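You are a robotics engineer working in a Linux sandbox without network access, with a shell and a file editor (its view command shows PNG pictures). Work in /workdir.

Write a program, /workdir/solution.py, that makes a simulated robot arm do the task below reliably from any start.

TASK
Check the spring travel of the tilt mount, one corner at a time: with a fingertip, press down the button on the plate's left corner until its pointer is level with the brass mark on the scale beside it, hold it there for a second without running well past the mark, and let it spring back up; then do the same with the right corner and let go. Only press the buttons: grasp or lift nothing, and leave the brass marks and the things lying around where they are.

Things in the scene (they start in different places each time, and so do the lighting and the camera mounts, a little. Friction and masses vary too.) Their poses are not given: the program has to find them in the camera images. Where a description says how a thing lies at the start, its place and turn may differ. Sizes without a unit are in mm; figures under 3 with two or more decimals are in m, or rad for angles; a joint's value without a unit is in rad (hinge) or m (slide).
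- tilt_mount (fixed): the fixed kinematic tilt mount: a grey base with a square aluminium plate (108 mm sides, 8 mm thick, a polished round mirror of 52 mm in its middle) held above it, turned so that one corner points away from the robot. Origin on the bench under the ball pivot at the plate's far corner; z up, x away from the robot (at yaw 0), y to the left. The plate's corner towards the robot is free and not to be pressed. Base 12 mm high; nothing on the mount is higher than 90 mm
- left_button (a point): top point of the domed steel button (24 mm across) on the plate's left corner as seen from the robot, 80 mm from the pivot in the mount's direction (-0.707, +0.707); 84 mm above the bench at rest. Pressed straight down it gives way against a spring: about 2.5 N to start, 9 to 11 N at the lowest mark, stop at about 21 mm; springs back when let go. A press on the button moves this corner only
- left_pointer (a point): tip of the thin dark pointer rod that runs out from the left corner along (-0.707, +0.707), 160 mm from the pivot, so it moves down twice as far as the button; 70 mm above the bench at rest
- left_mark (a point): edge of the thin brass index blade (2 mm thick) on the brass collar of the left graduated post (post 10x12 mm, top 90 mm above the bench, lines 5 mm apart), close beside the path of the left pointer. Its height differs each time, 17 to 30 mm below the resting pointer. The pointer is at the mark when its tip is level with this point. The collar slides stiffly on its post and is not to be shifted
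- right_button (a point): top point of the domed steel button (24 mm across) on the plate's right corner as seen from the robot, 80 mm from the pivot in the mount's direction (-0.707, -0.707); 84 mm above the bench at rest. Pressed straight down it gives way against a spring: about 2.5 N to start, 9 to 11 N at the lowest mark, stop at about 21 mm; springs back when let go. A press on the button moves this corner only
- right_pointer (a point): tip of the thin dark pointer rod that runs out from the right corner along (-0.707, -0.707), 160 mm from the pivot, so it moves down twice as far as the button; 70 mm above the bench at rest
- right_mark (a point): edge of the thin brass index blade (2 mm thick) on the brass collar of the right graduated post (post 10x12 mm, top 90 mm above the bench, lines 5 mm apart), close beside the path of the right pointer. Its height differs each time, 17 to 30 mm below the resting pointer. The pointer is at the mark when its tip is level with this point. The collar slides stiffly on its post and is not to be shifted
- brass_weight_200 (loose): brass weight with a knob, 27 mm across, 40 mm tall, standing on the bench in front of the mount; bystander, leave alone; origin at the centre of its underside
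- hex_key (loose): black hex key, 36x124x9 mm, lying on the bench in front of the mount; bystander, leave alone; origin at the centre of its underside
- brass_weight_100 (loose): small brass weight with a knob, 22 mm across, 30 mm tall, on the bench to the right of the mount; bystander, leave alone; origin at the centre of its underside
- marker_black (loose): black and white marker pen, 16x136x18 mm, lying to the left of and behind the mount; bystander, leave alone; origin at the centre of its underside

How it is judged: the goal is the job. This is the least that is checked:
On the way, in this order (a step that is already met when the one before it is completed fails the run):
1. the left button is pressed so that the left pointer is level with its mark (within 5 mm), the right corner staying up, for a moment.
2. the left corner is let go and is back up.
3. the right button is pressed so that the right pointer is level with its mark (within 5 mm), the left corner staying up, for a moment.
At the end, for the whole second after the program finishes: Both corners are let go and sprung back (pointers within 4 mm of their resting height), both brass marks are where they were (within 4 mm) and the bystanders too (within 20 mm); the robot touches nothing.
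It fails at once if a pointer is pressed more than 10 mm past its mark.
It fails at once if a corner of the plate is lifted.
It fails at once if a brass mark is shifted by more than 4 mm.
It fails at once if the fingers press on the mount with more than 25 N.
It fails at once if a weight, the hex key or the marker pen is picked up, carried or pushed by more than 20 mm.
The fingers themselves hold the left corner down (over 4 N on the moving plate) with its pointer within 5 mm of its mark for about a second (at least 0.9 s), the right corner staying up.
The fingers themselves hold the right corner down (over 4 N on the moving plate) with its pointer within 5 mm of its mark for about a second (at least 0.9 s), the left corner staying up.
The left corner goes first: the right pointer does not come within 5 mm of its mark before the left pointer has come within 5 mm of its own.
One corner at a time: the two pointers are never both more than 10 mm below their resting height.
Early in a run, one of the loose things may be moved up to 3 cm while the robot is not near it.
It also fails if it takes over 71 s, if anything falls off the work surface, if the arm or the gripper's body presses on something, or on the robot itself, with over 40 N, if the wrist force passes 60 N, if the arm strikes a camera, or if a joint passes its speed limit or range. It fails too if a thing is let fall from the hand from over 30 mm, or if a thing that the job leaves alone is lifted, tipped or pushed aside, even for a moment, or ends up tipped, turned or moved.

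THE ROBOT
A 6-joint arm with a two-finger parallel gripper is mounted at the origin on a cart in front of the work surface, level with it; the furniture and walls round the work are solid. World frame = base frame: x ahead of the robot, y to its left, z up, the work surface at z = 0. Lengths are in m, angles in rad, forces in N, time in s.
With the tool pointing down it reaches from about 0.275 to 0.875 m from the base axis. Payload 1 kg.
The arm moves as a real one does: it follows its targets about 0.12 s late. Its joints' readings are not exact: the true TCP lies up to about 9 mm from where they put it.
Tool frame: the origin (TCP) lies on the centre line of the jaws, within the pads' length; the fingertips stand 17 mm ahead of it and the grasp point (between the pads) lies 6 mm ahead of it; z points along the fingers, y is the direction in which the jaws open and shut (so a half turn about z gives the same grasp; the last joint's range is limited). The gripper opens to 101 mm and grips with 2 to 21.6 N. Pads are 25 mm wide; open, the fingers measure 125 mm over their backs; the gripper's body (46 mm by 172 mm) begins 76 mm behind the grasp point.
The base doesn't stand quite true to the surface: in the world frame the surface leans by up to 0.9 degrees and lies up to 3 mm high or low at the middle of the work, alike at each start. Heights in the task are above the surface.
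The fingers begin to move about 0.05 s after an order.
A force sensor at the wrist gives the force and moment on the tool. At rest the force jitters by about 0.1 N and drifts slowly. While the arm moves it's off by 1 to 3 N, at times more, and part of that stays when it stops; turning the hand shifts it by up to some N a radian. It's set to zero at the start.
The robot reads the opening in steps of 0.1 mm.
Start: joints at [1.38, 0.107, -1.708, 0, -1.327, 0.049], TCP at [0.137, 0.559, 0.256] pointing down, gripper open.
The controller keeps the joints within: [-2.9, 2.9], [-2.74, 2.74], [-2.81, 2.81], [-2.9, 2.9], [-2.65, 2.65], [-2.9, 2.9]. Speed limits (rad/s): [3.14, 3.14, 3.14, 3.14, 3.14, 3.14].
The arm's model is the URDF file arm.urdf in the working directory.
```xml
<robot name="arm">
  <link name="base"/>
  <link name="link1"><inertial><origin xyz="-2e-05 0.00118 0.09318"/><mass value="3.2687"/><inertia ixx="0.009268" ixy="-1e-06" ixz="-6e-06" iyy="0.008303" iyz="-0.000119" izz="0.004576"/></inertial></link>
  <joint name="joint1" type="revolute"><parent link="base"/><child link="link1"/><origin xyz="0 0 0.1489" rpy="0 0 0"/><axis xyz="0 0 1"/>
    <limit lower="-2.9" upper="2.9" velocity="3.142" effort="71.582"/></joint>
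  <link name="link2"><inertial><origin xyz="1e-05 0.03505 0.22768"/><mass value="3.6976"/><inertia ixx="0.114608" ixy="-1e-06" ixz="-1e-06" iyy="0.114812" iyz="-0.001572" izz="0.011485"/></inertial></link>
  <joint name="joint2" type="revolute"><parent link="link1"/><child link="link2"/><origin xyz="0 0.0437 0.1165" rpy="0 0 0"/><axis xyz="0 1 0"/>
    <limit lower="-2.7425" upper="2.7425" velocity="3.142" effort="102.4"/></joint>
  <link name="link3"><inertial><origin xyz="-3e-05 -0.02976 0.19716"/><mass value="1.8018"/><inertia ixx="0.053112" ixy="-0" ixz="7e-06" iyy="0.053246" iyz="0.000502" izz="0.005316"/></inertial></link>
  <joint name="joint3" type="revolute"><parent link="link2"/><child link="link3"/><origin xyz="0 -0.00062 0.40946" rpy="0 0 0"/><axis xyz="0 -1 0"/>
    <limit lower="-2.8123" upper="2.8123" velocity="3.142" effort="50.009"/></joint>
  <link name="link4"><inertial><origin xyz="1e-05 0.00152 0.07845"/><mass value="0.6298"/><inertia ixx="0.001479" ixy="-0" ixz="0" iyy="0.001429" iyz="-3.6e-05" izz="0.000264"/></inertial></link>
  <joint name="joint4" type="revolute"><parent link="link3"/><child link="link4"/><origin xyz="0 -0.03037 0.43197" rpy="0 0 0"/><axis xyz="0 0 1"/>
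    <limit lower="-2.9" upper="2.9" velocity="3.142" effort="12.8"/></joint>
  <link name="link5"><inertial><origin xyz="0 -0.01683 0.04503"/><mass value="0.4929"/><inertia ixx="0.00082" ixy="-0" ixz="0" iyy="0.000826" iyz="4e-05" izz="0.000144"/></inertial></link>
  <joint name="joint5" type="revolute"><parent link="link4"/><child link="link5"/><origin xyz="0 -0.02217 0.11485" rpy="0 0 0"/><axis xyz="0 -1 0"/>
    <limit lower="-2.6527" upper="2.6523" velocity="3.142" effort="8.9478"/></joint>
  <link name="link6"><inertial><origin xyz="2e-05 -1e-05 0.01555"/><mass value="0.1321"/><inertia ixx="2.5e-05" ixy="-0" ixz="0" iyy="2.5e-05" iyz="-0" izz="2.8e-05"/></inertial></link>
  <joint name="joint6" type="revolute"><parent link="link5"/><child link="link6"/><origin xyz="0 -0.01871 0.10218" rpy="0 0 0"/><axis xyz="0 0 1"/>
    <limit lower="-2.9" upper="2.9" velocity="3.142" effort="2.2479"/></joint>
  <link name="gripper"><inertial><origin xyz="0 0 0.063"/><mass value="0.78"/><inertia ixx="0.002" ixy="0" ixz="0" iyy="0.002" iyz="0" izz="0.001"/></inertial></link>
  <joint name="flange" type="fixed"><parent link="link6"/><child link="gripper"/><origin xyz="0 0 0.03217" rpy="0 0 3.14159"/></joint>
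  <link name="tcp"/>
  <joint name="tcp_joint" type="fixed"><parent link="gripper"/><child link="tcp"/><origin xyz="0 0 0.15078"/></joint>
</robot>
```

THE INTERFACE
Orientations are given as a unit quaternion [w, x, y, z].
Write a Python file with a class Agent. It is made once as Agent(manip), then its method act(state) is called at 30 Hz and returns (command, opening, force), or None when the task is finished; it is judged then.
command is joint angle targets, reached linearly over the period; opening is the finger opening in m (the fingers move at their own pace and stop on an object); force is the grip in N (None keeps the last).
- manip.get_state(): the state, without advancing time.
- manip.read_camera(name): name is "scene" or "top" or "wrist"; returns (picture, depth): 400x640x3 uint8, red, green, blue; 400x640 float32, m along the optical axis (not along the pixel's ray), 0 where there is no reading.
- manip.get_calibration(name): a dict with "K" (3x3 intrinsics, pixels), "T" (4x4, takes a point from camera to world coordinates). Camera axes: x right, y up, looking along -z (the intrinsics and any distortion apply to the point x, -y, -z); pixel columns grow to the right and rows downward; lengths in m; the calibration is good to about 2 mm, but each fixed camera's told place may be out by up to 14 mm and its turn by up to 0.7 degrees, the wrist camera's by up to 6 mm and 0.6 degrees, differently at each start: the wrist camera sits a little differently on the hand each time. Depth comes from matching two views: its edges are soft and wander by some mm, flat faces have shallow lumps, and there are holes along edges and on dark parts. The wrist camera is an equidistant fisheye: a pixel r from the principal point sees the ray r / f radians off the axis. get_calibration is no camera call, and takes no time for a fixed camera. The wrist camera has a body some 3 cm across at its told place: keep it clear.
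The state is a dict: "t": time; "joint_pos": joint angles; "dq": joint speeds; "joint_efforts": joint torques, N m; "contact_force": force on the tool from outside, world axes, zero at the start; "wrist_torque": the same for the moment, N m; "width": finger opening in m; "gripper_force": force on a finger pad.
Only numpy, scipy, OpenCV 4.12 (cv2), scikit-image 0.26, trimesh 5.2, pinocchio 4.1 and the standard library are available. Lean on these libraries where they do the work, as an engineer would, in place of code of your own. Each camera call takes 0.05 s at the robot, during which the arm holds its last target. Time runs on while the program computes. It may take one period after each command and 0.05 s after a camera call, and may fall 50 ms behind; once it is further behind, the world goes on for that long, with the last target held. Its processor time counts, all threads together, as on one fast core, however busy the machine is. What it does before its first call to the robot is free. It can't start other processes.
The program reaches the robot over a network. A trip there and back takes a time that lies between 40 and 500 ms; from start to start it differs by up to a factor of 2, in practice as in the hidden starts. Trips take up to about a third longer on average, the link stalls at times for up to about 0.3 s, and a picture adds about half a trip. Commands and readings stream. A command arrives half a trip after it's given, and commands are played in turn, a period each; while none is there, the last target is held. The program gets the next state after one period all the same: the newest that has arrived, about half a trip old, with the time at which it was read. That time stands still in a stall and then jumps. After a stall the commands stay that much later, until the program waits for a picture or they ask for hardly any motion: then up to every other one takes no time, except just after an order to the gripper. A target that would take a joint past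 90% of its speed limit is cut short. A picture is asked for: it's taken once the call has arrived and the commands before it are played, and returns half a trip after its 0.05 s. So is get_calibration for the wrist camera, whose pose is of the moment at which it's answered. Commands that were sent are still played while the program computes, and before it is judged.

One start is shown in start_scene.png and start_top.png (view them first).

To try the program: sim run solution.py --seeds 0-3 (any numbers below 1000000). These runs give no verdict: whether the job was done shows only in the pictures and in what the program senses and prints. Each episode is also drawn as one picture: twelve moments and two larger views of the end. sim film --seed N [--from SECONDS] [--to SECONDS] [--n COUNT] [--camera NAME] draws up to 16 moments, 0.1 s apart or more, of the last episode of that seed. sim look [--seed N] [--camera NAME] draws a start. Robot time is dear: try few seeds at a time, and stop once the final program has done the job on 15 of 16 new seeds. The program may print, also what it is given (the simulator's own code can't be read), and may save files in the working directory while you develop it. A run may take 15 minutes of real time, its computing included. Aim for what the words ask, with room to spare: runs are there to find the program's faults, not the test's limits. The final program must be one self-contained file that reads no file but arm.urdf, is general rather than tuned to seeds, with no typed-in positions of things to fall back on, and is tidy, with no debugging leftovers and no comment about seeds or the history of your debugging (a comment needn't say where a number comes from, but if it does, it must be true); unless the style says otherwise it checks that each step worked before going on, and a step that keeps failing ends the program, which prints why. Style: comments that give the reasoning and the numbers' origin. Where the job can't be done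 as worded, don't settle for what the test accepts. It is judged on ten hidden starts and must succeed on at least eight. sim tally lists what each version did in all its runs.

View /workdir/start_scene.png

View /workdir/start_top.png

```bash
cd /workdir; ls -la; sim --help; sim run --help; sim look --help; sim film --help; nproc; python3 -V
```

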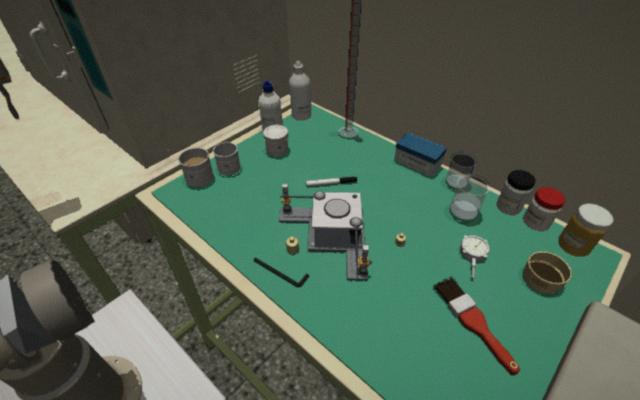

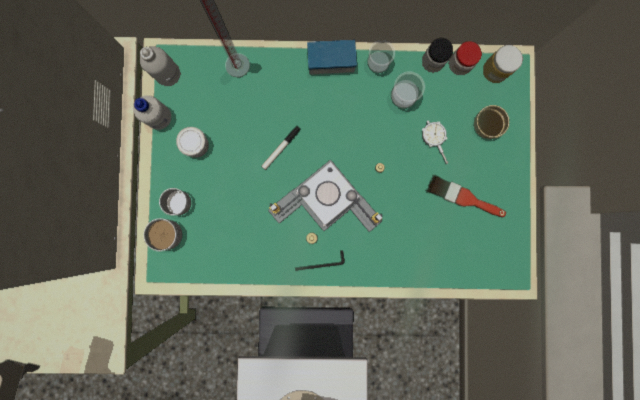

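```text
total 784
drwxr-xr-x  3 agent agent   4096 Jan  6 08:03 .
drwxr-xr-x 23 root  root    4096 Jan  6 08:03 ..
-rw-r--r--  1 agent agent   3043 Jan  1  1970 arm.urdf
drwxr-xr-x  2 agent agent   4096 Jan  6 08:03 pics
-rw-r--r--  1 agent agent 404741 Jan  1  1970 start_scene.png
-rw-r--r--  1 agent agent 378848 Jan  1  1970 start_top.png
usage: sim [-h] {run,look,film,tally} ...

positional arguments:
  {run,look,film,tally}

options:
  -h, --help            show this help message and exit
usage: sim run [-h] [--seeds SEEDS] [--film] program

positional arguments:
  program

options:
  -h, --help     show this help message and exit
  --seeds SEEDS
  --film
usage: sim look [-h] [--seed SEED] [--camera CAMERA]

options:
  -h, --help       show this help message and exit
  --seed SEED
  --camera CAMERA
usage: sim film [-h] [--seed SEED] [--from START] [--to STOP] [--n N]
                [--camera CAMERA]

options:
  -h, --help       show this help message and exit
  --seed SEED
  --from START
  --to STOP
  --n N
  --camera CAMERA
4
Python 3.13.15
```

```bash
cd /workdir; cat arm.urdf | head -50; ls pics; sim look --seed 1 --camera wrist; sim look --seed 1 --camera top; sim look --seed 2 --camera top;sim look --seed 3 --camera scene; ls pics; sim tally
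```

```text
<robot name="arm">
  <link name="base"/>
  <link name="link1"><inertial><origin xyz="-2e-05 0.00118 0.09318"/><mass value="3.2687"/><inertia ixx="0.009268" ixy="-1e-06" ixz="-6e-06" iyy="0.008303" iyz="-0.000119" izz="0.004576"/></inertial></link>
  <joint name="joint1" type="revolute"><parent link="base"/><child link="link1"/><origin xyz="0 0 0.1489" rpy="0 0 0"/><axis xyz="0 0 1"/>
    <limit lower="-2.9" upper="2.9" velocity="3.142" effort="71.582"/></joint>
  <link name="link2"><inertial><origin xyz="1e-05 0.03505 0.22768"/><mass value="3.6976"/><inertia ixx="0.114608" ixy="-1e-06" ixz="-1e-06" iyy="0.114812" iyz="-0.001572" izz="0.011485"/></inertial></link>
  <joint name="joint2" type="revolute"><parent link="link1"/><child link="link2"/><origin xyz="0 0.0437 0.1165" rpy="0 0 0"/><axis xyz="0 1 0"/>
    <limit lower="-2.7425" upper="2.7425" velocity="3.142" effort="102.4"/></joint>
  <link name="link3"><inertial><origin xyz="-3e-05 -0.02976 0.19716"/><mass value="1.8018"/><inertia ixx="0.053112" ixy="-0" ixz="7e-06" iyy="0.053246" iyz="0.000502" izz="0.005316"/></inertial></link>
  <joint name="joint3" type="revolute"><parent link="link2"/><child link="link3"/><origin xyz="0 -0.00062 0.40946" rpy="0 0 0"/><axis xyz="0 -1 0"/>
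    <limit lower="-2.8123" upper="2.8123" velocity="3.142" effort="50.009"/></joint>
  <link name="link4"><inertial><origin xyz="1e-05 0.00152 0.07845"/><mass value="0.6298"/><inertia ixx="0.001479" ixy="-0" ixz="0" iyy="0.001429" iyz="-3.6e-05" izz="0.000264"/></inertial></link>
  <joint name="joint4" type="revolute"><parent link="link3"/><child link="link4"/><origin xyz="0 -0.03037 0.43197" rpy="0 0 0"/><axis xyz="0 0 1"/>
    <limit lower="-2.9" upper="2.9" velocity="3.142" effort="12.8"/></joint>
  <link name="link5"><inertial><origin xyz="0 -0.01683 0.04503"/><mass value="0.4929"/><inertia ixx="0.00082" ixy="-0" ixz="0" iyy="0.000826" iyz="4e-05" izz="0.000144"/></inertial></link>
  <joint name="joint5" type="revolute"><parent link="link4"/><child link="link5"/><origin xyz="0 -0.02217 0.11485" rpy="0 0 0"/><axis xyz="0 -1 0"/>
    <limit lower="-2.6527" upper="2.6523" velocity="3.142" effort="8.9478"/></joint>
  <link name="link6"><inertial><origin xyz="2e-05 -1e-05 0.01555"/><mass value="0.1321"/><inertia ixx="2.5e-05" ixy="-0" ixz="0" iyy="2.5e-05" iyz="-0" izz="2.8e-05"/></inertial></link>
  <joint name="joint6" type="revolute"><parent link="link5"/><child link="link6"/><origin xyz="0 -0.01871 0.10218" rpy="0 0 0"/><axis xyz="0 0 1"/>
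    <limit lower="-2.9" upper="2.9" velocity="3.142" effort="2.2479"/></joint>
  <link name="gripper"><inertial><origin xyz="0 0 0.063"/><mass value="0.78"/><inertia ixx="0.002" ixy="0" ixz="0" iyy="0.002" iyz="0" izz="0.001"/></inertial></link>
  <joint name="flange" type="fixed"><parent link="link6"/><child link="gripper"/><origin xyz="0 0 0.03217" rpy="0 0 3.14159"/></joint>
  <link name="tcp"/>
  <joint name="tcp_joint" type="fixed"><parent link="gripper"/><child link="tcp"/><origin xyz="0 0 0.15078"/></joint>
</robot>picture: /workdir/pics/look_1.png
picture: /workdir/pics/look_2.png
picture: /workdir/pics/look_3.png
picture: /workdir/pics/look_4.png
look_1.png
look_2.png
look_3.png
look_4.png
no runs yet
```

View /workdir/pics/look_1.png

View /workdir/pics/look_2.png

View /workdir/pics/look_3.png

View /workdir/pics/look_4.png

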